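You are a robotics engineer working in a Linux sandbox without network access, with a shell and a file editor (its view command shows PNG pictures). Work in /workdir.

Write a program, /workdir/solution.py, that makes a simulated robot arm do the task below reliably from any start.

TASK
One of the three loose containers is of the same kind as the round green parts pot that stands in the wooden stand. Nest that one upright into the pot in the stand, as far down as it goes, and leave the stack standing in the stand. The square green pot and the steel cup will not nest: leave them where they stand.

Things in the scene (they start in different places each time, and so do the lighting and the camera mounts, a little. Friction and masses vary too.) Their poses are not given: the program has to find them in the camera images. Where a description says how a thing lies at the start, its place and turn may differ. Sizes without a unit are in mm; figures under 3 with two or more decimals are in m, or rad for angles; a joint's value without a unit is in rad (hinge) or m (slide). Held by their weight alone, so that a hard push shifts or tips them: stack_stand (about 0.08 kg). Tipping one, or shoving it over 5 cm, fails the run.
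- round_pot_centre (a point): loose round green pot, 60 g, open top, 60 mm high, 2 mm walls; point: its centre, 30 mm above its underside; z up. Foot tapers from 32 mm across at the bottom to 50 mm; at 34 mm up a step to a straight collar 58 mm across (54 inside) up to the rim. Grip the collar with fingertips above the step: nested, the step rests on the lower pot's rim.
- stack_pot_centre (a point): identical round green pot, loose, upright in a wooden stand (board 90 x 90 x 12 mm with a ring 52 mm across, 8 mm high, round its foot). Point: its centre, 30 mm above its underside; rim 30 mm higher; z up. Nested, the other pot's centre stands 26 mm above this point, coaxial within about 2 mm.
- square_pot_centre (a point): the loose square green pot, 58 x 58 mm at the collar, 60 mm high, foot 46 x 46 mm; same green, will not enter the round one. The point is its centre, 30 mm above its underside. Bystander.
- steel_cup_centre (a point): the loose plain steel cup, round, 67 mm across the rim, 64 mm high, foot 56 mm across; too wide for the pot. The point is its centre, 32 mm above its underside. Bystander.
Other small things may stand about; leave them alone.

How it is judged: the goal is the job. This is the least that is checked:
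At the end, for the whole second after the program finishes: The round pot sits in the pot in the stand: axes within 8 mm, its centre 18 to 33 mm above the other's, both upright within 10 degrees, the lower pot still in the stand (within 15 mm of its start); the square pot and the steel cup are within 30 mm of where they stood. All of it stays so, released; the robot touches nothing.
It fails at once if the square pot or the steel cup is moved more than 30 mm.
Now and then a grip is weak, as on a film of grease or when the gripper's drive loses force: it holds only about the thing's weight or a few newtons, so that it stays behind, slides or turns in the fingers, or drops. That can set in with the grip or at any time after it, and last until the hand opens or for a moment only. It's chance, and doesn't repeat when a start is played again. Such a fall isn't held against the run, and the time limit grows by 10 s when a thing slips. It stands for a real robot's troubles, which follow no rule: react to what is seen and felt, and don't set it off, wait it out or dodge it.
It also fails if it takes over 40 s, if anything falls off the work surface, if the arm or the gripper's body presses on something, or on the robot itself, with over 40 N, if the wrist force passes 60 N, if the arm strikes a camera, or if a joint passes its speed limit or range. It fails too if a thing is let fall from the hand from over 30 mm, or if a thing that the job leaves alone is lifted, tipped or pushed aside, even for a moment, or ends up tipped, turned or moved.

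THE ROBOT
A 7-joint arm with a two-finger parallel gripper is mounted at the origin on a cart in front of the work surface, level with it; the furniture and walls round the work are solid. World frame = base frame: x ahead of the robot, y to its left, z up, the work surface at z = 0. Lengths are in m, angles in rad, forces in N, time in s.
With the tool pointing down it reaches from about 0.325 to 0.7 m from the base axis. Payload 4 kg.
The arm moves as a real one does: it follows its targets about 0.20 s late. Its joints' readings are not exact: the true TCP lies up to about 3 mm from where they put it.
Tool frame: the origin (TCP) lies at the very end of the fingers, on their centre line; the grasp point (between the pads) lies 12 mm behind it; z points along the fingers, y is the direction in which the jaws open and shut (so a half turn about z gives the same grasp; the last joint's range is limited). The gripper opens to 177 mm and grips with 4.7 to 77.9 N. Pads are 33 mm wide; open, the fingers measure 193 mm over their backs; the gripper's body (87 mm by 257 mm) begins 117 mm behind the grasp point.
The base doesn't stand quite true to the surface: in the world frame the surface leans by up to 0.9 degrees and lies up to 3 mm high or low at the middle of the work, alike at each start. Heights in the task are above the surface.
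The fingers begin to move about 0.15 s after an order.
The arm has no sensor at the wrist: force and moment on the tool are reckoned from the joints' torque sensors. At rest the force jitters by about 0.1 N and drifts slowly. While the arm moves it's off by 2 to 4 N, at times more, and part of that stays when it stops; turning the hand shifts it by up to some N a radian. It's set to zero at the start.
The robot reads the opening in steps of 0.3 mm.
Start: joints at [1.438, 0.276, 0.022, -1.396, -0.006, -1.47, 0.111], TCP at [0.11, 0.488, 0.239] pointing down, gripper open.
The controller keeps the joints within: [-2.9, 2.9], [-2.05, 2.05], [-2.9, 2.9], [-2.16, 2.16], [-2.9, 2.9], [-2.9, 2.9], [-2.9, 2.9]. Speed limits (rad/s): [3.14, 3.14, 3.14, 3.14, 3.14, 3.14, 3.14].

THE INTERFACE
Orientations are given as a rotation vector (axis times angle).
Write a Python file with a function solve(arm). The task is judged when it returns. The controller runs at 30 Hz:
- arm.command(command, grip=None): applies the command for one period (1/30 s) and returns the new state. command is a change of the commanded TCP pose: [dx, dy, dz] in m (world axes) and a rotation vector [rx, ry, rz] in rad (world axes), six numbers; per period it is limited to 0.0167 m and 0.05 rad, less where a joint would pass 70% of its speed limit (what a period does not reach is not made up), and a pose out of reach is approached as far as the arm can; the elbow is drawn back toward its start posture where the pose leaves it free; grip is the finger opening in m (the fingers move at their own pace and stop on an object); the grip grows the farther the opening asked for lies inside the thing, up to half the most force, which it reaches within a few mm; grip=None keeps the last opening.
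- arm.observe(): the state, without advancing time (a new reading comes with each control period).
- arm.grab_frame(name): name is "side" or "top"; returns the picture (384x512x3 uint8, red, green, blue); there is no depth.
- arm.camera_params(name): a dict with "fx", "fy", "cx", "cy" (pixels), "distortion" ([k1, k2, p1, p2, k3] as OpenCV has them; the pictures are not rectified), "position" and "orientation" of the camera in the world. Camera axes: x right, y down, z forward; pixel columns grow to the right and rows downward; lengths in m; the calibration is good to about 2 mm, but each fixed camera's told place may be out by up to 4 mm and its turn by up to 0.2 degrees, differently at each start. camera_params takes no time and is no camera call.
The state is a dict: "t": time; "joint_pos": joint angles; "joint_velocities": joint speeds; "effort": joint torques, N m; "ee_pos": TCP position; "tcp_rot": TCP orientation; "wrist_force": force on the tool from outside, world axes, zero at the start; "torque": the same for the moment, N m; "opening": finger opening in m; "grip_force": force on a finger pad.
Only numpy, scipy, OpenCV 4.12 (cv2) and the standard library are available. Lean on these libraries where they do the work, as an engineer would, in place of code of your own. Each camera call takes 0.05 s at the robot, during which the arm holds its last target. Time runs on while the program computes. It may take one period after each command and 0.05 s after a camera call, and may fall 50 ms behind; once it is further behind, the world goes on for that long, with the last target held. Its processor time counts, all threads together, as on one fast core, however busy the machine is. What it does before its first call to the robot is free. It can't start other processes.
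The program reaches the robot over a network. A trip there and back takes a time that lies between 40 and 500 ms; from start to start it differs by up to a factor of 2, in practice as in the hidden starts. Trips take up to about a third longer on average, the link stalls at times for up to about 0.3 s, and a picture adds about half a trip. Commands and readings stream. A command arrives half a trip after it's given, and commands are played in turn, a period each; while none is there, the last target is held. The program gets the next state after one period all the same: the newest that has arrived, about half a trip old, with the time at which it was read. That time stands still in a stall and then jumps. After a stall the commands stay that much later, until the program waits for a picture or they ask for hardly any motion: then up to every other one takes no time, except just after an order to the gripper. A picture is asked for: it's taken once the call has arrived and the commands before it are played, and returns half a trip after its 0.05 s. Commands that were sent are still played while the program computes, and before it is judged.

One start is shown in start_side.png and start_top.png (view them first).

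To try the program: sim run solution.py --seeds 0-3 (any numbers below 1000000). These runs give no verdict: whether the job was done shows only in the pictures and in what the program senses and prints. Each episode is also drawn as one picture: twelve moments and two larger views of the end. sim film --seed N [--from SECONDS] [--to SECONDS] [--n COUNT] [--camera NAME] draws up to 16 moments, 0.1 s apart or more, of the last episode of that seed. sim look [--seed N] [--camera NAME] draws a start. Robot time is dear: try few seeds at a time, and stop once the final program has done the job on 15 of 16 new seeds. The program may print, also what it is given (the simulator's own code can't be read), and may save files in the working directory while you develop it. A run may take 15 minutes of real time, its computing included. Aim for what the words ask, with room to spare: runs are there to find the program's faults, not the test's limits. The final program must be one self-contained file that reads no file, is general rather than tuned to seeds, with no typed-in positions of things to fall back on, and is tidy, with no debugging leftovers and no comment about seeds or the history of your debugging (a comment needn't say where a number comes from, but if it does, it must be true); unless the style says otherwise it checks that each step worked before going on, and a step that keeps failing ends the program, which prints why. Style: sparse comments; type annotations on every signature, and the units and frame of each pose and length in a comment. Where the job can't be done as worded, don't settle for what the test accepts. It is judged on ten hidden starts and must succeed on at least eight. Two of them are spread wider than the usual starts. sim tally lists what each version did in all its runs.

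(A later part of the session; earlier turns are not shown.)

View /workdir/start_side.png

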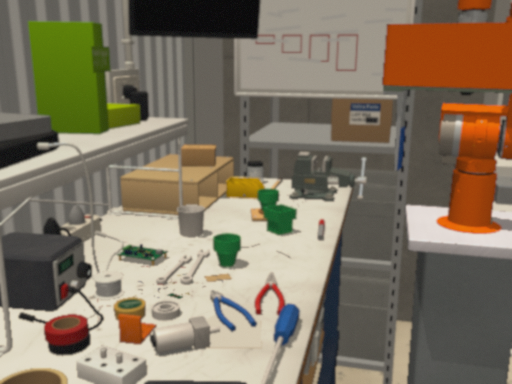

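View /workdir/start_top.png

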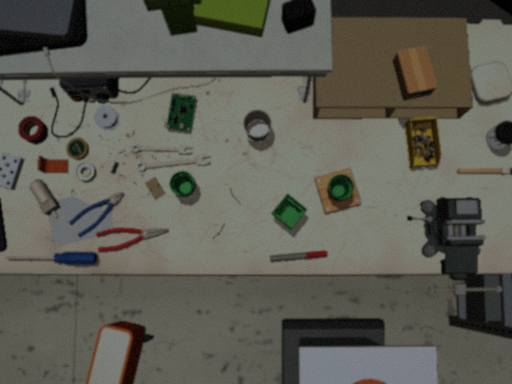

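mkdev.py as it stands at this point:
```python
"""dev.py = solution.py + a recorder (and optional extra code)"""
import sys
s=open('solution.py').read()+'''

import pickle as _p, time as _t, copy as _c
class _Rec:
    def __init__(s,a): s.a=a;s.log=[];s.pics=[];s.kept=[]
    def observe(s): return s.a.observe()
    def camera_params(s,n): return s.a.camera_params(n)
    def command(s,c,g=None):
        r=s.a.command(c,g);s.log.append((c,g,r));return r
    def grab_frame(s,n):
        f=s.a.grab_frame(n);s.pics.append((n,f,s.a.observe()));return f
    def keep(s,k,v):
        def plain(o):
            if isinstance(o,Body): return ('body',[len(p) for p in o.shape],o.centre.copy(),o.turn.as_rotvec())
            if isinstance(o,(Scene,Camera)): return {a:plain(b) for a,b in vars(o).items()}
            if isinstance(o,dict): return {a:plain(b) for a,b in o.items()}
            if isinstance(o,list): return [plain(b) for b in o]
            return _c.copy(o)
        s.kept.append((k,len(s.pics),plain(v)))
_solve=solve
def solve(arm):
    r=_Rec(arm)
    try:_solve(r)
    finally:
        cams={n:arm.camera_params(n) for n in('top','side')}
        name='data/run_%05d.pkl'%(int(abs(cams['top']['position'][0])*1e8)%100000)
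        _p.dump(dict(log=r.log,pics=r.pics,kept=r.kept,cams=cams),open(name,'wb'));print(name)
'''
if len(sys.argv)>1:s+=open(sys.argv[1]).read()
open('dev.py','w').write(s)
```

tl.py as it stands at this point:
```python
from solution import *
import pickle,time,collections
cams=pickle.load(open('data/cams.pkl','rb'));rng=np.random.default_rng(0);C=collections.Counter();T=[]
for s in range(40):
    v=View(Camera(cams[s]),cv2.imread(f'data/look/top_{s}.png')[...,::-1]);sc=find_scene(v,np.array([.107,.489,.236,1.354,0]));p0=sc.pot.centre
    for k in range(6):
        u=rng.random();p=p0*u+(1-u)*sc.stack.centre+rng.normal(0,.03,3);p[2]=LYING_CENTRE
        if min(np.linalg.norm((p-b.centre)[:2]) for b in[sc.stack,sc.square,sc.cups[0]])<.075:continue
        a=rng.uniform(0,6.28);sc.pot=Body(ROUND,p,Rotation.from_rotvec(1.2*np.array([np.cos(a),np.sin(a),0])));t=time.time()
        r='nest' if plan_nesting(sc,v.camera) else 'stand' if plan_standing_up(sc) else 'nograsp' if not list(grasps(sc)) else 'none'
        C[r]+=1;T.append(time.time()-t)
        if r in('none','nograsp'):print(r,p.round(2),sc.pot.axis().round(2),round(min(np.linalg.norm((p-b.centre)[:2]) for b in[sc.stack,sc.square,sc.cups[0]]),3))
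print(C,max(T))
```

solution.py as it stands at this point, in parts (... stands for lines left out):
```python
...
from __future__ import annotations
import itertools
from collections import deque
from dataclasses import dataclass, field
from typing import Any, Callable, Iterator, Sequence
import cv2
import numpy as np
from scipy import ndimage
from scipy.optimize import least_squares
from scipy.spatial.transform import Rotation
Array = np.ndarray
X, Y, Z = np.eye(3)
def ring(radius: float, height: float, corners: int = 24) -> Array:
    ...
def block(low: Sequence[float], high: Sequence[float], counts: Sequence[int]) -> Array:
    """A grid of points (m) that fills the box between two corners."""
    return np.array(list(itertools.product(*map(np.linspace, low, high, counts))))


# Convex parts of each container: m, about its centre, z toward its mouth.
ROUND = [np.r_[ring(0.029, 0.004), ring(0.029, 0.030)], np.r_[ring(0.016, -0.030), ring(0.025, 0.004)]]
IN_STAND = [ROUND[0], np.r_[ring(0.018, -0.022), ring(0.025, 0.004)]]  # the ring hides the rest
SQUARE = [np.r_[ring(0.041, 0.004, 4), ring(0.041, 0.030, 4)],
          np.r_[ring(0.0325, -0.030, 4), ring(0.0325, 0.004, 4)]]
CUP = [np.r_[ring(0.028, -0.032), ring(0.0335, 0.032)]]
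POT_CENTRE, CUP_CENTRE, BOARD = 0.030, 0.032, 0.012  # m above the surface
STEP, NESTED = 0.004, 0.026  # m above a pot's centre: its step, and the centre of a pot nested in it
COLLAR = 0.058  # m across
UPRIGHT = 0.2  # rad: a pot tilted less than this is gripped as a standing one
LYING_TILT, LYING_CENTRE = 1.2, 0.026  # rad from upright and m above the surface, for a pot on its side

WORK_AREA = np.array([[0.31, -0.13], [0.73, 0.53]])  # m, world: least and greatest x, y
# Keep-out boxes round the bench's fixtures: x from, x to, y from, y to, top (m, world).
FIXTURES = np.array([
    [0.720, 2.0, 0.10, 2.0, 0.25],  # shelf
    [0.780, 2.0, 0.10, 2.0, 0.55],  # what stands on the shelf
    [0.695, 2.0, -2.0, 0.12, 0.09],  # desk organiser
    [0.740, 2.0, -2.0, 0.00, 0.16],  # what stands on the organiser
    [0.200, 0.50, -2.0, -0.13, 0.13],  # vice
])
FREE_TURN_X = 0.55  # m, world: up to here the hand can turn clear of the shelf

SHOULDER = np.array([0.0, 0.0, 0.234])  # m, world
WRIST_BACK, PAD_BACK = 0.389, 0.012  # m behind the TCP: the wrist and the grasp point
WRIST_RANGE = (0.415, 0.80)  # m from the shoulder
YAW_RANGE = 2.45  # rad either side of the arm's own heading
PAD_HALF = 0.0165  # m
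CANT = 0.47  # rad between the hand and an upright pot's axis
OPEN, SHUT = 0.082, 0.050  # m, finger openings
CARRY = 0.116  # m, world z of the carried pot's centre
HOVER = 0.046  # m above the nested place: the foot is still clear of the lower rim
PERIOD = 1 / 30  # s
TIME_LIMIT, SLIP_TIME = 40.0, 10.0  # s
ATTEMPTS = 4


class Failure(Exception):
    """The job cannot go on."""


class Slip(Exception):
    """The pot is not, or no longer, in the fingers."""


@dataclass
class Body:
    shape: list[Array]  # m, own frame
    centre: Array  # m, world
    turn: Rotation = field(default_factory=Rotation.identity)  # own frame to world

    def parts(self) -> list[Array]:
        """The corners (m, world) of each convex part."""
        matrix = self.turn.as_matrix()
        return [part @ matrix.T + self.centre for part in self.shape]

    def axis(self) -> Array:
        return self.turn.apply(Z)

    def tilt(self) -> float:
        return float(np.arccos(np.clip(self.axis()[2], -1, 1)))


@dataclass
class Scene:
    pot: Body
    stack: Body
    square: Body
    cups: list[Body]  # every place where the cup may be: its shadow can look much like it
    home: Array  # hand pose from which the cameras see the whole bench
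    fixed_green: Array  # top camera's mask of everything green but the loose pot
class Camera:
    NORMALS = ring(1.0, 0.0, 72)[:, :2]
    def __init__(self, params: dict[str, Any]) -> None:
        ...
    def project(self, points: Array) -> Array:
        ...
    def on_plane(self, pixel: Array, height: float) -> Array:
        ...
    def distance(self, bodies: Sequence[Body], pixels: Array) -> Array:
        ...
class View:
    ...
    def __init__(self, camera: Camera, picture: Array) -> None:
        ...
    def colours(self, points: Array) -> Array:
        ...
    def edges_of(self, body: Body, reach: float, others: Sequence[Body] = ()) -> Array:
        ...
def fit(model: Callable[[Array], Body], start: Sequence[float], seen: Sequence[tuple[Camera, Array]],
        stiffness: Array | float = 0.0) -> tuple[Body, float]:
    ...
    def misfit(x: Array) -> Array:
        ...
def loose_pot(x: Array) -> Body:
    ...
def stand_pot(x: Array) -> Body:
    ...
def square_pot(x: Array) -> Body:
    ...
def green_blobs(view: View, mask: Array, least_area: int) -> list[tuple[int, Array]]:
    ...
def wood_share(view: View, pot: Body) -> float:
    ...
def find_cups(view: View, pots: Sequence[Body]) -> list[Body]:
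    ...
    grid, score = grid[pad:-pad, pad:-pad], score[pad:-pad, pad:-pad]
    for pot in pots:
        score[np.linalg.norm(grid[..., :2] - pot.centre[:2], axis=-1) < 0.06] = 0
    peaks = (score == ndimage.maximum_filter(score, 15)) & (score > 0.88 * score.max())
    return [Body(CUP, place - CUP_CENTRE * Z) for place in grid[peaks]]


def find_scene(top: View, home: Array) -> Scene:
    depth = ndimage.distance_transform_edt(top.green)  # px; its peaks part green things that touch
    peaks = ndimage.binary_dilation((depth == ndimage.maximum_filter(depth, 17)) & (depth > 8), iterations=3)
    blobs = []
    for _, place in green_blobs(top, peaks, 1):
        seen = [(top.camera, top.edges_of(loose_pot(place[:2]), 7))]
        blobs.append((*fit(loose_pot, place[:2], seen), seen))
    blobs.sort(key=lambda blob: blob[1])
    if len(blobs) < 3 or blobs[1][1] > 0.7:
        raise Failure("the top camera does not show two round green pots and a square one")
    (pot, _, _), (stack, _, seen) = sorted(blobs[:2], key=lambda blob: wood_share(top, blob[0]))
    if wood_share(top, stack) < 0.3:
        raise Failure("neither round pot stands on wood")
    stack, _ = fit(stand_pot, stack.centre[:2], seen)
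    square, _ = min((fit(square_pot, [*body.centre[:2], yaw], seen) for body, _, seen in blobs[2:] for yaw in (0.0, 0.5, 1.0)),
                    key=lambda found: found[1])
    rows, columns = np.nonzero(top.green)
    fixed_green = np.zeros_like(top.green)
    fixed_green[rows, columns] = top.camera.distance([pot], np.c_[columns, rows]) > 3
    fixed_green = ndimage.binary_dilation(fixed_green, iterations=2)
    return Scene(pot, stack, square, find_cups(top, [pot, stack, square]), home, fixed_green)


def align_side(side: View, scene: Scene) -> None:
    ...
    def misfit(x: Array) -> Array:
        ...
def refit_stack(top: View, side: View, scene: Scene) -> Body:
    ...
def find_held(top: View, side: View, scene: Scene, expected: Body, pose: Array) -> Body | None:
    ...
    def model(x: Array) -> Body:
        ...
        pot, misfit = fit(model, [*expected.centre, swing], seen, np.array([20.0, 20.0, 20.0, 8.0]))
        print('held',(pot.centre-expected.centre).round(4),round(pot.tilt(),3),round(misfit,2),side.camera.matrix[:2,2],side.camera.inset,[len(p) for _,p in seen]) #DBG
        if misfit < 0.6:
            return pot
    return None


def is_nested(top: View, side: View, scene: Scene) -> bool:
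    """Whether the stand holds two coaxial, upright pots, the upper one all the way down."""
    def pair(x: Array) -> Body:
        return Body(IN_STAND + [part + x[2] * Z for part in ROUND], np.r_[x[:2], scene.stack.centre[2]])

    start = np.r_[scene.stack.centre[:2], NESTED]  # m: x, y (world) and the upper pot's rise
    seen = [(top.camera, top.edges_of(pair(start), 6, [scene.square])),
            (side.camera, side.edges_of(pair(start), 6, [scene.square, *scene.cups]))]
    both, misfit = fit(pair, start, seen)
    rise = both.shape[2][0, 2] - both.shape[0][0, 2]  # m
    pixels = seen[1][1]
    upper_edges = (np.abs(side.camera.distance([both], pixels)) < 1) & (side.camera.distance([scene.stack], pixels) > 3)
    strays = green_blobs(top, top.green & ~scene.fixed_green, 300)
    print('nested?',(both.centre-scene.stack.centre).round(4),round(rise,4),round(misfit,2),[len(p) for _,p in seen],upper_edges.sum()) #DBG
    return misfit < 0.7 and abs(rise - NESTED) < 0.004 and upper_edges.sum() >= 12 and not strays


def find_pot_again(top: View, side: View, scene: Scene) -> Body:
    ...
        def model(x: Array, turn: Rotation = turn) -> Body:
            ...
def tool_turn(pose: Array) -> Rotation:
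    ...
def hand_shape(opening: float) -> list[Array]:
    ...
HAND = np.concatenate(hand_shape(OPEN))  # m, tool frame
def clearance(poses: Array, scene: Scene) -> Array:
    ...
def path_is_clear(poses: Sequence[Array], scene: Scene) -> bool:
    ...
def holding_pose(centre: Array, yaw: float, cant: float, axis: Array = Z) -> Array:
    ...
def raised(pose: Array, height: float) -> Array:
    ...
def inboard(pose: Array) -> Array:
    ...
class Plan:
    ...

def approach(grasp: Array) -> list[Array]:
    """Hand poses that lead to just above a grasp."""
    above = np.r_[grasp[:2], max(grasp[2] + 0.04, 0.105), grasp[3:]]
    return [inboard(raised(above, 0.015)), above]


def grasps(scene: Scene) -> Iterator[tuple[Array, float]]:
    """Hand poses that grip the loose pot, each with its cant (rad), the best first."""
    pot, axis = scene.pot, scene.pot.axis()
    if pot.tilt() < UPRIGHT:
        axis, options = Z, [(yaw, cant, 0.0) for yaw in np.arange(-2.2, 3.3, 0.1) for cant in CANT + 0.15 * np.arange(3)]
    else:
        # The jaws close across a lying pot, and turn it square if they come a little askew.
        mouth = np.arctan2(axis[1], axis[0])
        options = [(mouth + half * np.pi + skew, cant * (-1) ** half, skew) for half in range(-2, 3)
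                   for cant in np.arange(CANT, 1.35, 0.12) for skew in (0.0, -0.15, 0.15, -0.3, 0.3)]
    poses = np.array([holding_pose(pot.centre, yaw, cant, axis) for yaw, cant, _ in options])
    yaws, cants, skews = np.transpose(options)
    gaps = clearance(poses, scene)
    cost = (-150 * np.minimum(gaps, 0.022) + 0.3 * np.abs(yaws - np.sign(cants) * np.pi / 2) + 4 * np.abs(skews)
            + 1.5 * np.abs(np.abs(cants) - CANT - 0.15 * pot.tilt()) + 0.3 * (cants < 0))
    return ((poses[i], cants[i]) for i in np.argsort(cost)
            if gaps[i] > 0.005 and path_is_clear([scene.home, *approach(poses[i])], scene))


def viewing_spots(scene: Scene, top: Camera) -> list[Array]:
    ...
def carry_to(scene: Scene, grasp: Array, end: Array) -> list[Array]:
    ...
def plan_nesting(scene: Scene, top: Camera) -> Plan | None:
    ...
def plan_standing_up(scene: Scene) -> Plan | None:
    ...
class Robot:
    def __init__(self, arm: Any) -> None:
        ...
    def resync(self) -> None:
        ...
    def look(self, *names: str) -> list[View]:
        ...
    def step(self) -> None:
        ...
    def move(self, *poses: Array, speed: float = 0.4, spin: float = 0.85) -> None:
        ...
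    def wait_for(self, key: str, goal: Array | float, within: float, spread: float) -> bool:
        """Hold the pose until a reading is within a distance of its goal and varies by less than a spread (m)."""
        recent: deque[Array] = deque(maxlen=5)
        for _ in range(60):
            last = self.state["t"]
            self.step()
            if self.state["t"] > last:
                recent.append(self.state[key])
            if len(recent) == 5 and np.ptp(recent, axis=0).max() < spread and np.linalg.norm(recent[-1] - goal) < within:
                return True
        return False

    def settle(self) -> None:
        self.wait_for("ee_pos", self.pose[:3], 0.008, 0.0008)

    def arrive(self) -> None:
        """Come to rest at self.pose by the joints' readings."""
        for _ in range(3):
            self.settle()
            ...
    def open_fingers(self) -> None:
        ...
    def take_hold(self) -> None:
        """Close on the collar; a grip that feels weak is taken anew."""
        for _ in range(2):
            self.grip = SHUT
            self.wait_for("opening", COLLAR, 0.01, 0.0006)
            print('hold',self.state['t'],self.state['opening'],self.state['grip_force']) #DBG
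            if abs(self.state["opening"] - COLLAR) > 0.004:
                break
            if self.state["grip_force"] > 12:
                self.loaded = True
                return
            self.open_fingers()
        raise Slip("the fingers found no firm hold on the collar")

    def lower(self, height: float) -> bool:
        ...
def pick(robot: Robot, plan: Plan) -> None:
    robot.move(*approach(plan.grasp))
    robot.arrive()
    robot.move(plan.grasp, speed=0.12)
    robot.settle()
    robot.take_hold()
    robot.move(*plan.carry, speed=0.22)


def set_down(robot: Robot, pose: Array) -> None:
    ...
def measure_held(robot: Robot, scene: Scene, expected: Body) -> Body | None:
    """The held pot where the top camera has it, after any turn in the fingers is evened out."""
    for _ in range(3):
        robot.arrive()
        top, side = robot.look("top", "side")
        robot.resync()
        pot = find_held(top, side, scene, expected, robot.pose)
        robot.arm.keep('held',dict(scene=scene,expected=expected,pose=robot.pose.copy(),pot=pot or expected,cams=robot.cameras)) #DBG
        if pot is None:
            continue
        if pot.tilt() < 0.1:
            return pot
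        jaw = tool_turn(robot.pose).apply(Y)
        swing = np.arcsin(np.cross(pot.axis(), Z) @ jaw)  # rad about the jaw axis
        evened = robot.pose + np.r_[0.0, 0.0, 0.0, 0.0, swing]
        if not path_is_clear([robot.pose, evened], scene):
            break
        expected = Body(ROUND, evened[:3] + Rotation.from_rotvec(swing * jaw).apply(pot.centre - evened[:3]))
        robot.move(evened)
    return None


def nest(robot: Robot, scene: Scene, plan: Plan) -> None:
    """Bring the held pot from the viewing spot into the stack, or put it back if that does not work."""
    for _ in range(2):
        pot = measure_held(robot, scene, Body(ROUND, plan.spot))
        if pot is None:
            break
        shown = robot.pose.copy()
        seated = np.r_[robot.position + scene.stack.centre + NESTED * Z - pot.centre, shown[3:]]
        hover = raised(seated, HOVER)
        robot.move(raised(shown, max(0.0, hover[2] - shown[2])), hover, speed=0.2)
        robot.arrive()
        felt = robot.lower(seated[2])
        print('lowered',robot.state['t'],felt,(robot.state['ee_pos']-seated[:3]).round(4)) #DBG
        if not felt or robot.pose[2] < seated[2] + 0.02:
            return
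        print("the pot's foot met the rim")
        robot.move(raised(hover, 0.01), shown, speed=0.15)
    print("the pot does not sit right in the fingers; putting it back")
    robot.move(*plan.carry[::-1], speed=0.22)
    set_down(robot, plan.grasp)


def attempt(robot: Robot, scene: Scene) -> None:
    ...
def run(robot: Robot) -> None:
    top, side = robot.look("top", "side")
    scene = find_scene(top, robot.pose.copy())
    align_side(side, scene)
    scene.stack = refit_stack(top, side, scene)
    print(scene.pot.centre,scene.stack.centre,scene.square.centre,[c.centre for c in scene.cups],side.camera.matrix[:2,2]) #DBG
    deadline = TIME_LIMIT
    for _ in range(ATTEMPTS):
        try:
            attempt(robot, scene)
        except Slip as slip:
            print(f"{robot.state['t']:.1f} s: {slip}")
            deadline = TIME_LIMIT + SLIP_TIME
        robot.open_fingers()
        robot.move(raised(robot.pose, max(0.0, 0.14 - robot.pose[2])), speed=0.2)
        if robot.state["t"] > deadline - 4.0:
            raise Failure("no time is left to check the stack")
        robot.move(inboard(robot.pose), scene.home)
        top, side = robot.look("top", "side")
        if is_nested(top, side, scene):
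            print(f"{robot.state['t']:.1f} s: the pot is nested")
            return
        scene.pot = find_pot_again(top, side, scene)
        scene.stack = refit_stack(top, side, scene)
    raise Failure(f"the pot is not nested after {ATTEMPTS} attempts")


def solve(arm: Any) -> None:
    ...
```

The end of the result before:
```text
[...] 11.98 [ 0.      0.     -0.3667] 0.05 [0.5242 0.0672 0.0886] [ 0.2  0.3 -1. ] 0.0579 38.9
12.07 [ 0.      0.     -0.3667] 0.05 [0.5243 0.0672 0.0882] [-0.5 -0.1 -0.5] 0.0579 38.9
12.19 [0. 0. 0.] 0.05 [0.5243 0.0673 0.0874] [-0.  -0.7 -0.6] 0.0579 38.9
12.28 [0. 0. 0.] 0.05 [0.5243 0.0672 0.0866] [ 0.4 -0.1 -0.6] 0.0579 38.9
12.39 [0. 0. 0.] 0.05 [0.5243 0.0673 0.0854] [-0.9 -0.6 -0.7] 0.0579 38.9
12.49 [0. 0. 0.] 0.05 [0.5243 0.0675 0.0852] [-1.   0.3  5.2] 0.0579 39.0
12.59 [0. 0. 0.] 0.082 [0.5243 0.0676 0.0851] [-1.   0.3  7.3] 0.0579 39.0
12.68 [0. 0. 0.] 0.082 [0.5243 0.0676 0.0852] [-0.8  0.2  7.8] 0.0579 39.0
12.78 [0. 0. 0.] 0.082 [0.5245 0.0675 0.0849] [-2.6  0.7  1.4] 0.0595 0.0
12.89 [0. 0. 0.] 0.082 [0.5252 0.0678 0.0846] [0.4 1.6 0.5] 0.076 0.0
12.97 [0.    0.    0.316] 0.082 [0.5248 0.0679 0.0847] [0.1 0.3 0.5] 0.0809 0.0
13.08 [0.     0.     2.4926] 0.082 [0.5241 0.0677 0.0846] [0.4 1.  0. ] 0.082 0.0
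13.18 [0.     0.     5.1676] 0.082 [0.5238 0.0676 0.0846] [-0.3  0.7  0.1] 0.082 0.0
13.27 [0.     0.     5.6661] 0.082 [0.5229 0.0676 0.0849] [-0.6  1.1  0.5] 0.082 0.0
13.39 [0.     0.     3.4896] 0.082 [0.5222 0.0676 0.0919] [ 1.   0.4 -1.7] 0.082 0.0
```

```bash
cd /workdir; python - <<'E'
import pickle,numpy as np
np.set_printoptions(precision=3,suppress=True,linewidth=200)
D=pickle.load(open('data/run_51295.pkl','rb'))
for c,g,s in D['log'][::2]:
    if 7.3<s['t']<11: print(f"{s['t']:.2f}",np.array(c[:3])*1e3,s['ee_pos']*1e3,s['joint_pos'],s['joint_velocities'])
print([s['t'] for _,_,s in D['pics']],[s['ee_pos']*1e3 for _,_,s in D['pics']])
import glob
for f in sorted(glob.glob('data/run_*')):
    D=pickle.load(open(f,'rb'));print(f,(D['pics'][3][2]['ee_pos']-D['pics'][2][2]['ee_pos'])*1e3, np.round([s['t'] for _,_,s in D['pics'][:4]],2))
E
```

```text
7.35 [0. 0. 0.] [540.171 107.914 133.351] [-0.096  0.451  0.079 -1.482  0.464 -1.259 -1.759] [ 0.026 -0.009  0.023 -0.013 -0.017  0.002  0.018]
7.40 [0. 0. 0.] [539.858 108.609 133.354] [-0.096  0.451  0.08  -1.482  0.463 -1.259 -1.758] [-0.021 -0.007  0.034 -0.009  0.001 -0.005  0.016]
7.47 [0. 0. 0.] [539.805 107.28  133.215] [-0.098  0.45   0.081 -1.483  0.461 -1.259 -1.757] [-0.047 -0.005  0.014 -0.009 -0.027 -0.     0.014]
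7.55 [0. 0. 0.] [540.187 104.979 133.085] [-0.103  0.45   0.083 -1.484  0.459 -1.258 -1.756] [-0.063 -0.006  0.022 -0.005 -0.018  0.015  0.013]
7.62 [0. 0. 0.] [540.723 102.878 132.994] [-0.107  0.45   0.084 -1.484  0.458 -1.257 -1.755] [-0.021 -0.003 -0.027 -0.005 -0.023  0.018  0.015]
7.67 [0. 0. 0.] [540.849 101.667 132.849] [-0.108  0.449  0.084 -1.484  0.457 -1.256 -1.755] [-0.023 -0.005  0.017 -0.006 -0.015  0.01   0.01 ]
7.75 [0. 0. 0.] [540.933 101.891 132.88 ] [-0.11   0.449  0.086 -1.485  0.456 -1.256 -1.754] [-0.016 -0.006  0.049 -0.006 -0.012  0.007  0.009]
8.28 [ 0.081  0.119 -1.397] [541.012 103.126 132.904] [-0.116  0.447  0.099 -1.487  0.451 -1.253 -1.75 ] [-0.001 -0.001  0.003 -0.001 -0.001  0.001  0.001]
8.34 [ 0.181 -0.869 -0.006] [541.006 103.178 132.9  ] [-0.116  0.447  0.099 -1.487  0.451 -1.253 -1.75 ] [-0.    -0.001  0.001 -0.002 -0.    -0.     0.002]
8.41 [ 0.553 -2.658 -0.018] [540.989 103.077 132.847] [-0.116  0.447  0.099 -1.487  0.451 -1.253 -1.75 ] [-0.001  0.     0.004  0.    -0.008  0.004  0.002]
8.48 [ 0.98  -4.714 -0.032] [541.027 103.085 132.834] [-0.117  0.447  0.1   -1.487  0.451 -1.253 -1.75 ] [-0.015  0.001  0.015  0.    -0.007 -0.     0.001]
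8.55 [ 1.256 -6.043 -0.041] [541.112 102.504 132.793] [-0.118  0.447  0.101 -1.487  0.45  -1.253 -1.75 ] [-0.031 -0.001  0.013  0.    -0.013  0.     0.   ]
8.60 [ 1.326 -6.38  -0.043] [541.25  101.506 132.67 ] [-0.12   0.447  0.101 -1.487  0.449 -1.253 -1.752] [-0.038  0.019  0.006  0.016 -0.022 -0.023 -0.067]
8.68 [ 1.326 -6.38  -0.043] [541.52   98.253 132.431] [-0.127  0.451  0.103 -1.482  0.448 -1.259 -1.76 ] [-0.173  0.078  0.003  0.111 -0.036 -0.112 -0.126]
8.75 [ 1.326 -6.38  -0.043] [543.747  88.907 132.113] [-0.143  0.458  0.103 -1.472  0.445 -1.269 -1.771] [-0.235  0.112 -0.     0.167 -0.041 -0.151 -0.169]
8.81 [ 1.326 -6.38  -0.043] [545.802  80.234 131.909] [-0.158  0.465  0.103 -1.461  0.442 -1.279 -1.781] [-0.274  0.135 -0.     0.2   -0.049 -0.178 -0.195]
8.84 [ 1.256 -6.043 -0.041] [547.071  74.684 131.748] [-0.167  0.47   0.103 -1.454  0.44  -1.285 -1.788] [-0.288  0.145 -0.001  0.215 -0.054 -0.19  -0.205]
8.84 [ 0.98  -4.714 -0.032] [547.071  74.684 131.748] [-0.167  0.47   0.103 -1.454  0.44  -1.285 -1.788] [-0.288  0.145 -0.001  0.215 -0.054 -0.19  -0.205]
8.84 [ 0.553 -2.658 -0.018] [547.071  74.684 131.748] [-0.167  0.47   0.103 -1.454  0.44  -1.285 -1.788] [-0.288  0.145 -0.001  0.215 -0.054 -0.19  -0.205]
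8.84 [ 0.181 -0.869 -0.006] [547.071  74.684 131.748] [-0.167  0.47   0.103 -1.454  0.44  -1.285 -1.788] [-0.288  0.145 -0.001  0.215 -0.054 -0.19  -0.205]
9.13 [ 0.015 -0.071 -0.   ] [555.807  25.712 130.22 ] [-0.242  0.508  0.097 -1.398  0.425 -1.333 -1.832] [-0.068  0.05   0.047  0.077  0.007 -0.079 -0.044]
9.19 [0. 0. 0.] [556.157  25.497 130.489] [-0.245  0.51   0.1   -1.394  0.425 -1.336 -1.836] [-0.036  0.028  0.038  0.048 -0.001 -0.044 -0.055]
9.28 [0. 0. 0.] [557.265  26.528 131.26 ] [-0.251  0.514  0.109 -1.387  0.424 -1.343 -1.842] [-0.114  0.072  0.183  0.123 -0.032 -0.096 -0.095]
9.34 [0. 0. 0.] [558.563  25.5   131.494] [-0.254  0.519  0.111 -1.378  0.423 -1.349 -1.85 ] [-0.146  0.103  0.036  0.166  0.087 -0.148 -0.173]
9.42 [0. 0. 0.] [560.454  15.608 131.101] [-0.268  0.527  0.112 -1.365  0.417 -1.358 -1.86 ] [-0.218  0.107 -0.015  0.166 -0.083 -0.118 -0.135]
9.47 [0. 0. 0.] [561.631   6.754 130.8  ] [-0.282  0.533  0.112 -1.356  0.414 -1.365 -1.865] [-0.242  0.087  0.007  0.136 -0.043 -0.099 -0.075]
9.55 [0. 0. 0.] [561.929  -4.393 130.149] [-0.294  0.538  0.106 -1.348  0.41  -1.371 -1.869] [-0.14   0.05   0.003  0.086 -0.056 -0.067 -0.004]
9.62 [0. 0. 0.] [562.581  -6.34  130.252] [-0.3    0.541  0.11  -1.344  0.409 -1.374 -1.87 ] [-0.056  0.024  0.079  0.041  0.002 -0.039 -0.024]
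9.66 [0. 0. 0.] [562.902  -5.847 130.45 ] [-0.302  0.541  0.113 -1.343  0.408 -1.375 -1.871] [-0.044  0.014  0.085  0.028 -0.017 -0.022 -0.014]
9.74 [0. 0. 0.] [563.434  -4.465 130.75 ] [-0.305  0.542  0.12  -1.341  0.406 -1.376 -1.871] [-0.027  0.003  0.089  0.007 -0.02  -0.007 -0.001]
9.81 [0. 0. 0.] [563.778  -2.735 130.981] [-0.306  0.542  0.126 -1.341  0.405 -1.377 -1.871] [-0.025 -0.     0.094  0.002 -0.019 -0.002  0.001]
9.88 [0. 0. 0.] [563.859  -1.819 130.966] [-0.306  0.542  0.129 -1.341  0.404 -1.377 -1.871] [-0.001 -0.001  0.022  0.003 -0.018  0.004 -0.002]
9.95 [0. 0. 0.] [563.803  -1.816 130.879] [-0.307  0.542  0.13  -1.341  0.403 -1.377 -1.871] [-0.018 -0.001  0.021  0.001 -0.017 -0.001  0.021]
10.02 [-0.19  -3.16  -0.859] [563.784  -2.465 130.824] [-0.308  0.542  0.132 -1.341  0.402 -1.377 -1.87 ] [-0.031  0.     0.021 -0.002 -0.018 -0.001  0.015]
10.07 [ 0.     0.    -0.733] [563.799  -3.344 130.798] [-0.311  0.542  0.133 -1.341  0.401 -1.377 -1.869] [-0.041 -0.001  0.024 -0.001 -0.016 -0.     0.014]
10.15 [ 0.     0.    -0.733] [563.753  -4.699 130.724] [-0.314  0.542  0.135 -1.341  0.399 -1.377 -1.868] [-0.052  0.     0.027 -0.002 -0.015 -0.001  0.013]
10.22 [ 0.     0.    -0.733] [563.745  -6.345 130.636] [-0.317  0.542  0.135 -1.341  0.398 -1.377 -1.867] [-0.018 -0.001 -0.015 -0.005 -0.026 -0.004  0.013]
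10.27 [ 0.     0.    -0.733] [563.65   -7.346 130.552] [-0.318  0.542  0.135 -1.341  0.398 -1.377 -1.867] [-0.019  0.     0.003  0.002 -0.013 -0.001  0.012]
10.35 [ 0.     0.    -0.733] [563.806  -7.94  130.434] [-0.319  0.542  0.136 -1.341  0.396 -1.376 -1.866] [-0.016 -0.002  0.028 -0.001 -0.013  0.018  0.01 ]
10.42 [ 0.     0.    -0.733] [563.886  -7.453 130.14 ] [-0.32   0.542  0.139 -1.342  0.396 -1.375 -1.865] [-0.026  0.001  0.056 -0.024 -0.01   0.022  0.009]
10.47 [ 0.     0.    -0.733] [563.85   -6.827 129.631] [-0.322  0.542  0.143 -1.344  0.395 -1.373 -1.865] [-0.028 -0.002  0.056 -0.03  -0.011  0.032  0.003]
10.55 [ 0.     0.    -0.733] [563.849  -6.115 128.789] [-0.324  0.542  0.146 -1.346  0.394 -1.371 -1.865] [-0.022 -0.001  0.047 -0.036 -0.011  0.04  -0.   ]
10.61 [ 0.     0.    -0.733] [563.79   -6.229 127.98 ] [-0.325  0.542  0.147 -1.348  0.394 -1.368 -1.865] [-0.017 -0.001  0.013 -0.037 -0.01   0.045 -0.002]
10.68 [ 0.     0.    -0.733] [563.696  -6.959 126.98 ] [-0.326  0.542  0.148 -1.351  0.393 -1.365 -1.865] [-0.027  0.     0.012 -0.037 -0.011  0.047  0.001]
10.75 [ 0.     0.    -0.733] [563.636  -7.981 125.817] [-0.328  0.542  0.149 -1.354  0.392 -1.361 -1.865] [-0.019 -0.     0.006 -0.037 -0.009  0.048 -0.015]
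10.80 [ 0.     0.    -0.733] [563.634  -8.356 125.069] [-0.329  0.542  0.149 -1.356  0.391 -1.359 -1.866] [-0.017 -0.     0.016 -0.038 -0.008  0.051 -0.014]
10.88 [ 0.     0.    -0.733] [563.721  -8.434 124.042] [-0.33   0.542  0.151 -1.358  0.391 -1.355 -1.867] [-0.013  0.002  0.021 -0.035 -0.007  0.046 -0.013]
10.93 [ 0.     0.    -0.733] [563.817  -8.387 122.956] [-0.33   0.543  0.152 -1.36   0.39  -1.352 -1.868] [-0.014  0.017  0.022 -0.037 -0.008  0.049 -0.014]
[0.15, 0.3083, 8.075, 8.25, 16.975, 17.1333] [array([106.756, 488.699, 236.213]), array([106.754, 488.714, 236.249]), array([540.915, 103.332, 132.903]), array([540.983, 103.045, 132.869]), array([108.635, 478.368, 236.74 ]), array([104.802, 483.985, 237.476])]
data/run_02470.pkl [-0.356  0.038  0.362] [0.12 0.35 7.35 7.55]
data/run_32854.pkl [-6.206  5.851  1.588] [ 0.17  0.38 12.55 12.74]
data/run_37362.pkl [-0.034  0.231 -0.058] [ 0.24  0.47 12.94 13.18]
data/run_42664.pkl [-0.143 -0.336 -0.009] [0.12 0.28 6.91 7.05]
data/run_45033.pkl [-0.025 -0.021 -0.011] [0.13 0.3  8.93 9.11]
data/run_46833.pkl [ 0.585 -0.849 -0.031] [0.12 0.28 6.82 6.97]
data/run_51295.pkl [ 0.068 -0.287 -0.034] [0.15 0.31 8.07 8.25]
data/run_60308.pkl [-0.021  0.06  -0.061] [0.17 0.42 8.53 8.78]
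data/run_62832.pkl [-0.315  2.48   0.216] [0.13 0.3  7.66 7.81]
data/run_75240.pkl [ 0.084  0.071 -0.038] [0.16 0.39 8.9  9.12]
data/run_75595.pkl [-7.284  1.914  1.148] [ 0.11  0.26 11.32 11.48]
data/run_76187.pkl [-0.034 -0.047 -0.04 ] [ 0.17  0.38 10.72 10.94]
data/run_76350.pkl [ 0.029  0.981 -0.142] [0.13 0.32 7.55 7.72]
data/run_78908.pkl [ 0.1   -0.09  -0.085] [0.12 0.28 6.96 7.1 ]
data/run_96514.pkl [-0.058  0.052 -0.083] [0.16 0.43 7.68 7.91]
```

```bash
cd /workdir; python - <<'E'
s=open('solution.py').read()
def rep(a,b):
    global s
    assert s.count(a)==1,a
    s=s.replace(a,b)
rep('''        top, side = robot.look("top", "side")
        robot.resync()''','''        side, top = robot.look("side", "top")
        robot.resync()''')
rep('''hover, speed=0.2)
        robot.arrive()''','''hover, speed=0.16)
        if not robot.settle():
            robot.arrive()''')
rep('''    def settle(self) -> None:
        self.wait_for("ee_pos", self.pose[:3], 0.008, 0.0008)''','''    def settle(self) -> bool:
        return self.wait_for("ee_pos", self.pose[:3], 0.008, 0.001)''')
rep("deque(maxlen=5)","deque(maxlen=7)");rep("len(recent) == 5","len(recent) == 7")
open('solution.py','w').write(s)
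E
cat x_lay.py > x_stand.py; cat >> x_stand.py <<'E'
_pn=plan_nesting
def plan_nesting(scene,top): return None if scene.pot.tilt()>.2 else _pn(scene,top)
ATTEMPTS=2
E
python mkdev.py x_stand.py; sim run dev.py --seeds 13 | grep -v arrive
cat > x_back.py <<'E'
_fh=find_held;_k=[0]
def find_held(*a):
    _k[0]+=1
    return None if _k[0]<=3 else _fh(*a)
E
python mkdev.py x_back.py; sim run dev.py --seeds 15 | grep -v arrive
cat > x_drop.py <<'E'
_st=Robot.step;_c2=[0]
def st(self):
    if self.loaded:
        _c2[0]+=1
        if _c2[0]==28:self.grip=.062
        if _c2[0]==38:self.grip=SHUT
    _st(self)
Robot.step=st
E
python mkdev.py x_drop.py; sim run dev.py --seeds 7 | grep -v arrive
```

```text
seed 13: ran (32.03 s, 0.68 s of it while the program computed)
  peaks (forces smoothed over 0.04 s; joint_speed as a share of its limit): {'wrist_N': 7.83, 'joint_speed': 0.6}
  printed:
    stack [0.     0.0005 0.0028] 0.26 [69, 56]
    [0.51418623 0.44437909 0.03      ] [0.5188493  0.04366608 0.04481533] [0.46102211 0.19358794 0.03      ] [array([0.628, 0.272, 0.032])] [252.15964948 200.91006602]
    lay [0.44578038 0.32425246 0.033     ] 1.570296078358522
    hold 5.2667 0.05742 38.94997067195618
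    nested? [-0.0005  0.0011  0.    ] 0.0305 0.79 [69, 56] 0
    again 578 [(array([0.4517, 0.3204, 0.0245]), 1.22, 0.12), (array([0.451 , 0.3314, 0.0419]), 2.82, 0.92), (array([0.4498, 0.3272, 0.0259]), 1.77, 0.74), (array([0.4415, 0.3323, 0.0314]), 1.84, 0.85), (array([0.4518, 0.3204, 0.0246]), 1.22, 0.12), (array([0.4518, 0.3204, 0.0245]), 1.22, 0.12), (array([0.465 , 0.3275, 0.0204]), 0.98, 1.06), (array([0.4533, 0.3279, 0.0302]), 1.05, 1.15)] [82, 57]
    stack [-0.     -0.0001 -0.    ] 0.27 [69, 56]
    stand plan [ 0.45276551  0.34610371  0.02203867  1.53240759 -0.02978827] [ 0.471925    0.3300234   0.13931809 -0.9         1.19      ]
    hold 16.75 0.058203 38.94627918954939
    nested? [-0.0008  0.0019  0.    ] 0.0308 0.8 [69, 56] 0
    again 524 [(array([0.4767, 0.3263, 0.0293]), 0.02, 0.14), (array([0.483 , 0.3295, 0.0338]), 3.01, 0.54), (array([0.474 , 0.3371, 0.0327]), 0.57, 0.47), (array([0.4657, 0.327 , 0.0439]), 2.01, 0.85), (array([0.4767, 0.3262, 0.0292]), 0.02, 0.14), (array([0.4767, 0.3262, 0.0292]), 0.02, 0.14), (array([0.4767, 0.3262, 0.0292]), 0.02, 0.14), (array([0.4741, 0.337 , 0.0327]), 0.56, 0.47)] [71, 68]
    stack [ 0. -0. -0.] 0.26 [69, 56]
    stopped: the pot is not nested after 2 attempts
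    data/run_18500.pkl
seed 13 drawn, picture: /workdir/pics/film_18_13.png
1 run
seed 15: ran (39.74 s, 0.53 s of it while the program computed)
  peaks (forces smoothed over 0.04 s; joint_speed as a share of its limit): {'wrist_N': 7.11, 'joint_speed': 0.6}
  printed:
    stack [-0.0002  0.0003  0.0024] 0.22 [68, 54]
    [0.66420737 0.20233478 0.03      ] [0.50396213 0.07231312 0.04436127] [0.46900314 0.33848291 0.03      ] [array([0.434, 0.184, 0.032]), array([0.442, 0.166, 0.032])] [251.60805403 201.66569464]
    nest plan [0.66939927 0.20394082 0.04547262 0.3        0.47      ] [0.5704797  0.12219337 0.13147262 1.57079633 0.47      ]
    hold 5.4083 0.057942 38.94747619735426
    the pot does not sit right in the fingers; putting it back
    nested? [-0.0002  0.0003  0.    ] 0.031 0.77 [68, 54] 0
    again 496 [(array([0.6653, 0.2058, 0.0302]), 0.02, 0.13), (array([0.671 , 0.2031, 0.0347]), 2.86, 0.9), (array([0.6624, 0.2137, 0.0322]), 0.55, 0.42), (array([0.6624, 0.2138, 0.0323]), 0.54, 0.42), (array([0.6654, 0.2057, 0.0301]), 0.03, 0.13), (array([0.6653, 0.2058, 0.0301]), 0.02, 0.13), (array([0.6651, 0.2057, 0.0301]), 0.02, 0.14), (array([0.6719, 0.2175, 0.0324]), 1.01, 1.04)] [68, 76]
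    stack [ 0.     -0.      0.0001] 0.21 [68, 54]
    nest plan [0.67068775 0.20675943 0.04554477 0.2        0.47      ] [0.57050584 0.12216886 0.13147262 1.57079633 0.47      ]
    hold 26.2583 0.056898 38.95527561282506
    held [-0.001   0.0022  0.0002] 0.026 0.18 [251.60805403 201.66569464] 0.8486897903843387 [33, 53]
    lowered 34.7917 False [-0.0001  0.0008 -0.0005]
    nested? [0.0002 0.0008 0.    ] 0.0249 0.19 [72, 74] 31
    38.3 s: the pot is nested
    data/run_79597.pkl
seed 15 drawn, picture: /workdir/pics/film_19_15.png
1 run
seed 7: stopped at 40.00 s: out of time (40.0 s, 0.63 s of it while the program computed)
  peaks (forces smoothed over 0.04 s; joint_speed as a share of its limit): {'wrist_N': 7.83, 'joint_speed': 0.7}
  printed:
    stack [-0.0007  0.0007  0.0038] 0.34 [71, 65]
    [0.48210383 0.30302838 0.03      ] [0.55924717 0.03454333 0.04577246] [0.43373967 0.38277145 0.03      ] [array([0.592, 0.266, 0.032])] [250.74214382 201.27529927]
    nest plan [0.4814036  0.30841771 0.04547262 1.7        0.47      ] [0.53778723 0.14786435 0.13147262 1.57079633 0.47      ]
    hold 5.2417 0.057942 38.94966037332779
    6.9 s: the pot slipped out of the fingers
    nested? [-0.0001  0.0001  0.    ] 0.224 0.34 [71, 65] 0
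    again 565 [(array([0.5884, 0.1916, 0.0263]), 1.18, 0.26), (array([0.5956, 0.1897, 0.0315]), 2.92, 1.07), (array([0.5883, 0.1916, 0.0262]), 1.18, 0.26), (array([0.5884, 0.1916, 0.0263]), 1.18, 0.25), (array([0.5909, 0.1778, 0.0187]), 0.93, 1.2), (array([0.5942, 0.1876, 0.0327]), 1.93, 1.04), (array([0.5966, 0.1928, 0.0234]), 1.21, 1.18), (array([0.6004, 0.1991, 0.0212]), 1.25, 1.09)] [80, 37]
    stack [ 0. -0. -0.] 0.34 [71, 65]
    stand plan [ 0.61376285  0.18615738  0.02478507 -0.50955782  0.02357505] [ 0.51919459  0.16745964  0.13931809 -0.6         1.19      ]
    hold 16.6 0.060813 37.643620989292685
    nested? [-0.0002  0.0001  0.    ] 0.2243 0.36 [70, 62] 0
    again 551 [(array([0.5048, 0.1647, 0.0333]), 0.06, 0.23), (array([0.5073, 0.162 , 0.0577]), 3.04, 0.58), (array([0.5006, 0.167 , 0.0546]), 2.69, 0.59), (array([0.4963, 0.1634, 0.0378]), 0.88, 1.0), (array([0.5047, 0.1649, 0.0335]), 0.07, 0.23), (array([0.5047, 0.1649, 0.0335]), 0.07, 0.23), (array([0.5047, 0.1647, 0.0333]), 0.06, 0.22), (array([0.5119, 0.1731, 0.0394]), 0.81, 0.92)] [72, 51]
    stack [-0.0001  0.0001  0.0001] 0.24 [70, 51]
    nest plan [0.50456515 0.17009574 0.04880714 1.6        0.47      ] [0.57474331 0.11847556 0.13147262 1.57079633 0.47      ]
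    hold 34.525 0.057942 38.950431821867824
    held [ 0.0008 -0.0021 -0.0013] 0.002 0.17 [250.74214382 201.27529927] 0.38400432653840155 [29, 42]
seed 7 drawn, picture: /workdir/pics/film_20_7.png
1 run
```

```bash
cd /workdir; python - <<'E'
s=open('solution.py').read()
def rep(a,b):
    global s
    assert s.count(a)==1,a
    s=s.replace(a,b)
def between(a,b,new):
    global s
    i=s.index(a);j=s.index(b,i) if b else len(s);s=s[:i]+new+s[j:]
rep("    home: Array  # hand pose from which the cameras see the whole bench\n","    hand: Array  # hand pose while the cameras looked\n")
rep("def find_scene(top: View, home: Array)","def find_scene(top: View, hand: Array)")
rep("square]), home, fixed_green)","square]), hand, fixed_green)")
rep("[scene.home, *approach","[scene.hand, *approach")
rep("HOVER =","LOOKOUT = np.array([0.5, -0.14, 0.2, np.pi / 2, CANT])  # hand pose that hides nothing from the cameras\nHOVER =")
between("        robot.move(raised(robot.pose, max(0.0, 0.14","    raise Failure(f\"the pot is not nested",'''        clear = np.r_[robot.pose[:2], 0.19, robot.pose[3:]]  # hand pose above everything on the surface
        if robot.state["t"] > deadline - 4.5:
            robot.move(clear, speed=0.3)
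            raise Failure("no time is left to check the stack")
        robot.move(clear, inboard(clear), LOOKOUT, speed=0.3, spin=1.1)
        scene.hand = LOOKOUT
        side, top = robot.look("side", "top")
        if rise := nested_rise(top, side, scene):
            print(f"{robot.state['t']:.1f} s: nested, {rise * 1000:.1f} mm above the lower pot")
            return
        scene.pot = find_pot_again(top, side, scene)
        scene.stack = refit_stack(top, side, scene)
''')
rep('''def is_nested(top: View, side: View, scene: Scene) -> bool:
    """Whether the stand holds two coaxial, upright pots, the upper one all the way down."""''','''def nested_rise(top: View, side: View, scene: Scene) -> float | None:
    """The upper pot's height (m) over the lower, if the stand holds two upright pots fully nested."""''')
rep('''    return misfit < 0.7 and abs(rise - NESTED) < 0.004 and upper_edges.sum() >= 12 and not strays
''','''    nested = misfit < 0.7 and abs(rise - NESTED) < 0.004 and upper_edges.sum() >= 12 and not strays
    return float(rise) if nested else None
''')
rep("robot.move(*approach(plan.grasp))","robot.move(*approach(plan.grasp), spin=1.1)")
open('solution.py','w').write(s)
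E
python mkdev.py x_drop.py; sim run dev.py --seeds 7 | grep -v arrive; sim film --seed 7 --from 5.8 --to 8.2 --n 12 --camera side
```

```text
seed 7: stopped at 40.00 s: out of time (40.0 s, 0.76 s of it while the program computed)
  peaks (forces smoothed over 0.04 s; joint_speed as a share of its limit): {'wrist_N': 7.63, 'joint_speed': 0.7}
  printed:
    stack [-0.0007  0.0007  0.0038] 0.34 [71, 65]
    [0.48210383 0.30302838 0.03      ] [0.55924717 0.03454333 0.04577246] [0.43373967 0.38277145 0.03      ] [array([0.592, 0.266, 0.032])] [250.74214382 201.27529927]
    nest plan [0.4814036  0.30841771 0.04547262 1.7        0.47      ] [0.53778723 0.14786435 0.13147262 1.57079633 0.47      ]
    hold 5.0417 0.057942 38.949304817360826
    6.7 s: the pot slipped out of the fingers
    nested? [0.     0.0001 0.    ] 0.2241 0.3 [71, 65] 0
    again 568 [(array([0.5678, 0.1875, 0.0257]), 1.18, 0.24), (array([0.5736, 0.1844, 0.0323]), 2.84, 1.02), (array([0.5678, 0.1874, 0.0257]), 1.18, 0.23), (array([0.5678, 0.1875, 0.0257]), 1.18, 0.24), (array([0.57  , 0.174 , 0.0201]), 0.89, 1.16), (array([0.5738, 0.184 , 0.0329]), 2.04, 0.98), (array([0.577 , 0.1878, 0.0201]), 0.91, 1.04), (array([0.5808, 0.194 , 0.0231]), 1.2, 1.13)] [78, 48]
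    stack [ 0.0001  0.0001 -0.0001] 0.31 [71, 65]
    stand plan [ 0.59218315  0.17855077  0.02421513 -0.6447375   0.02363951] [ 0.51919459  0.16745964  0.13931809 -0.6         1.19      ]
    hold 15.5 0.060813 39.64456380024785
    nested? [-0.0002  0.0003  0.    ] 0.2237 0.45 [71, 62] 0
    again 549 [(array([0.505 , 0.1655, 0.0331]), 0.06, 0.2), (array([0.507 , 0.1625, 0.0572]), 3.06, 0.6), (array([0.5015, 0.1681, 0.0545]), 2.71, 0.59), (array([0.5049, 0.1656, 0.0333]), 0.06, 0.2), (array([0.5049, 0.1657, 0.0334]), 0.07, 0.2), (array([0.5049, 0.1656, 0.0334]), 0.06, 0.19), (array([0.5048, 0.1659, 0.0337]), 0.08, 0.2), (array([0.5109, 0.1742, 0.0364]), 0.78, 0.9)] [71, 51]
    stack [-0.0001  0.0002  0.0003] 0.33 [71, 50]
    nest plan [0.50473636 0.17108061 0.04885196 1.6        0.47      ] [0.57488231 0.11872283 0.13147262 1.57079633 0.47      ]
    hold 33.8 0.057681 38.952898638563056
    held [ 0.0005 -0.0019 -0.0001] 0.028 0.2 [250.74214382 201.27529927] 0.38400432653840155 [28, 41]
seed 7 drawn, picture: /workdir/pics/film_21_7.png
1 run
picture: /workdir/pics/part_1_7.png
```

View /workdir/pics/part_1_7.png

```bash
cd /workdir; sim film --seed 7 --from 8 --to 34 --n 16 --camera top
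```

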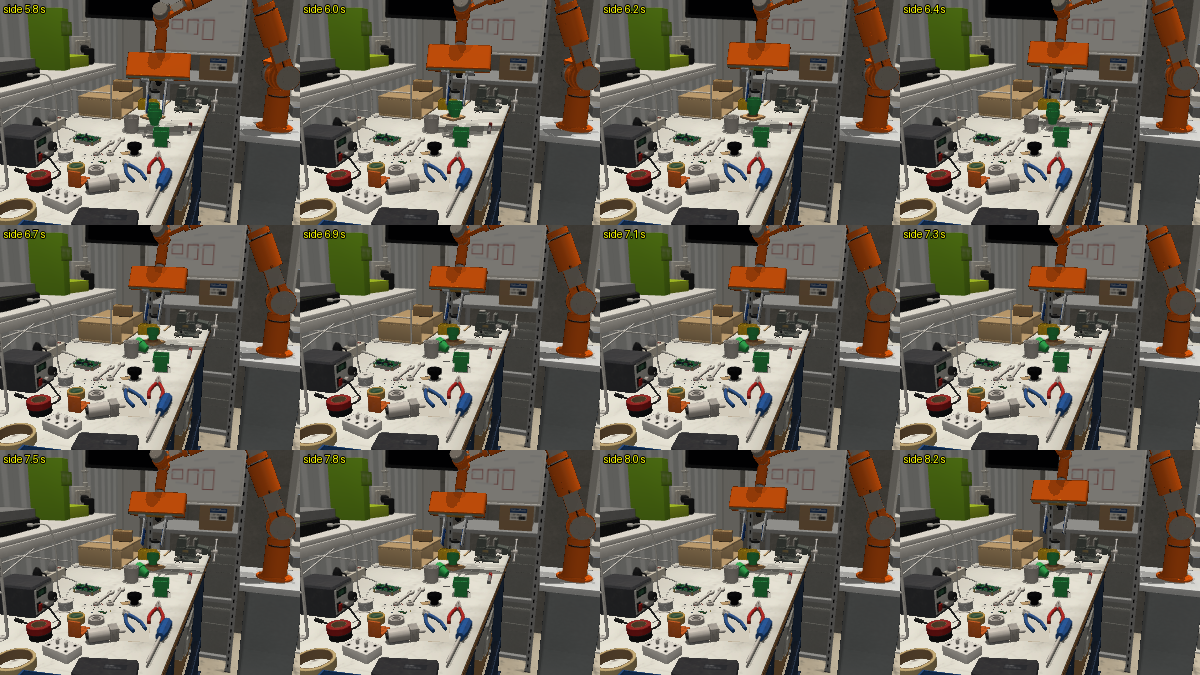

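```text
picture: /workdir/pics/part_2_7.png
```

View /workdir/pics/part_2_7.png

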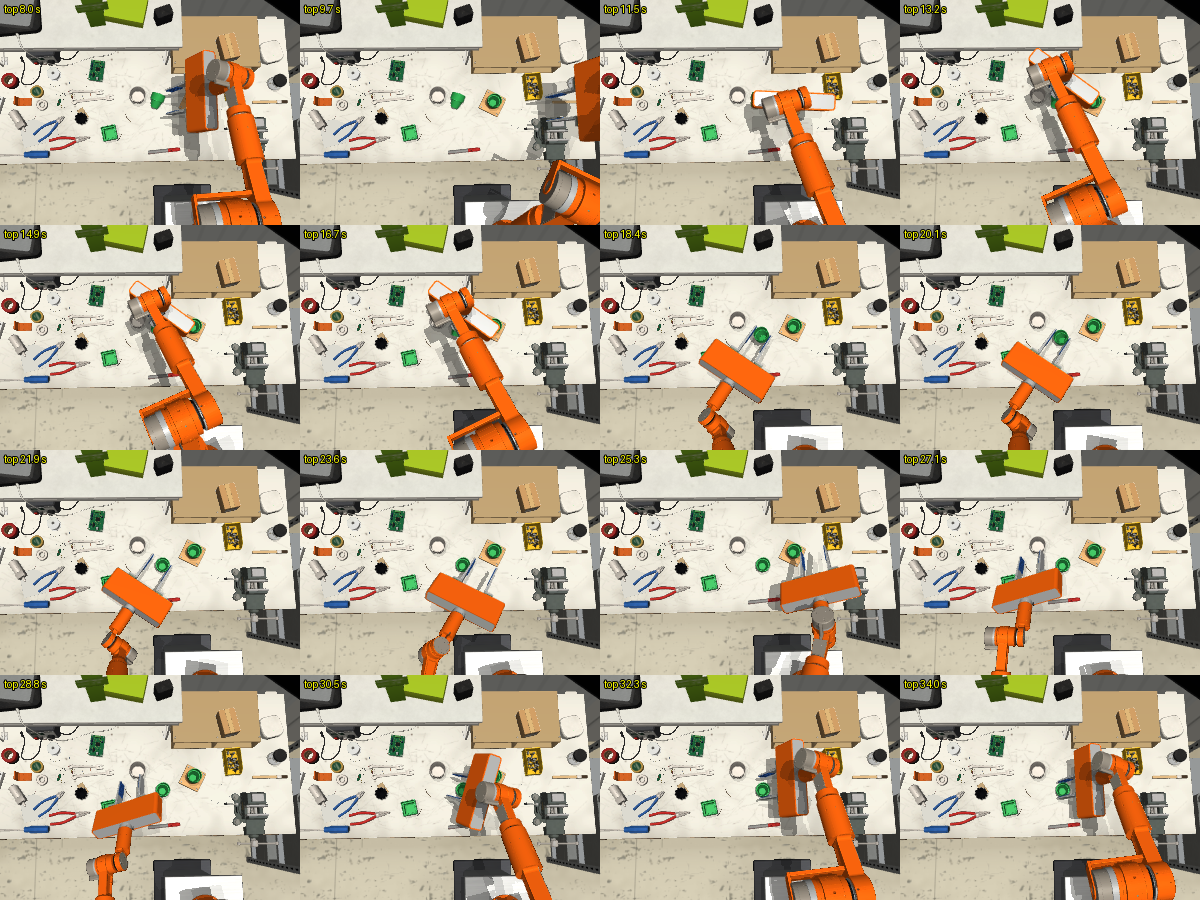

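```bash
cd /workdir; python - <<'E'
s=open('solution.py').read()
def rep(a,b):
    global s
    assert s.count(a)==1,a
    s=s.replace(a,b)
rep('''def grasps(''','''def retreat(pose: Array, scene: Scene) -> list[Array]:
    """Hand poses that lead straight up from a pose and on to the lookout."""
    clear = np.r_[pose[:2], 0.19, pose[3:]]
    direct = [clear, inboard(clear), LOOKOUT]
    return direct if path_is_clear(direct, scene) else [clear, np.r_[inboard(clear)[:4], 0.0], LOOKOUT]


def grasps(''')
rep('''        clear = np.r_[robot.pose[:2], 0.19, robot.pose[3:]]  # hand pose above everything on the surface
        if robot.state["t"] > deadline - 4.5:
            robot.move(clear, speed=0.3)''','''        way_out = retreat(robot.pose, scene)
        if robot.state["t"] > deadline - 5.0:
            robot.move(way_out[0], speed=0.3)''')
rep('''        robot.move(clear, inboard(clear), LOOKOUT, speed=0.3, spin=1.1)
''','''        robot.move(*way_out, speed=0.3, spin=1.1)
        robot.arrive()
''')
rep('''if abs(self.state["opening"] - COLLAR) > 0.004:''','''if not COLLAR - 0.004 < self.state["opening"] < COLLAR + 0.007:''')
open('solution.py','w').write(s)
E
cat >> tl.py <<'E'
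import solution
bad=n=0
for s in range(40):
    v=View(Camera(cams[s]),cv2.imread(f'data/look/top_{s}.png')[...,::-1]);sc=find_scene(v,LOOKOUT);p0=sc.pot.centre
    for k in range(8):
        if k:
            u=rng.random();p=p0*u+(1-u)*sc.stack.centre+rng.normal(0,.03,3);p[2]=LYING_CENTRE
            if min(np.linalg.norm((p-b.centre)[:2]) for b in[sc.stack,sc.square,sc.cups[0]])<.075:continue
            a=rng.uniform(0,6.28);sc.pot=Body(ROUND,p,Rotation.from_rotvec(1.2*np.array([np.cos(a),np.sin(a),0])))
        pl=plan_nesting(sc,v.camera);r='nest' if pl else 'other';pl=pl or plan_standing_up(sc);C[('L',k>0,r,bool(pl))]+=1
        if pl:
            for q in(pl.grasp,*pl.carry):
                n+=1;w=retreat(q,sc)
                if not path_is_clear([q,*w],sc):bad+=1;print(q.round(2),clearance(np.concatenate([np.linspace(a,b,8) for a,b in zip([q,*w],w)]),sc).round(2))
print(bad,n,C)
E
python tl.py | grep -v '^no' | tail -30
```

```text
Counter({'nest': 110, 'nograsp': 23, 'stand': 17, 'none': 1}) 0.06145977973937988
0 708 Counter({('L', True, 'nest', True): 115, 'nest': 110, ('L', False, 'nest', True): 40, 'nograsp': 23, ('L', True, 'other', True): 22, ('L', True, 'other', False): 19, 'stand': 17, 'none': 1})
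```

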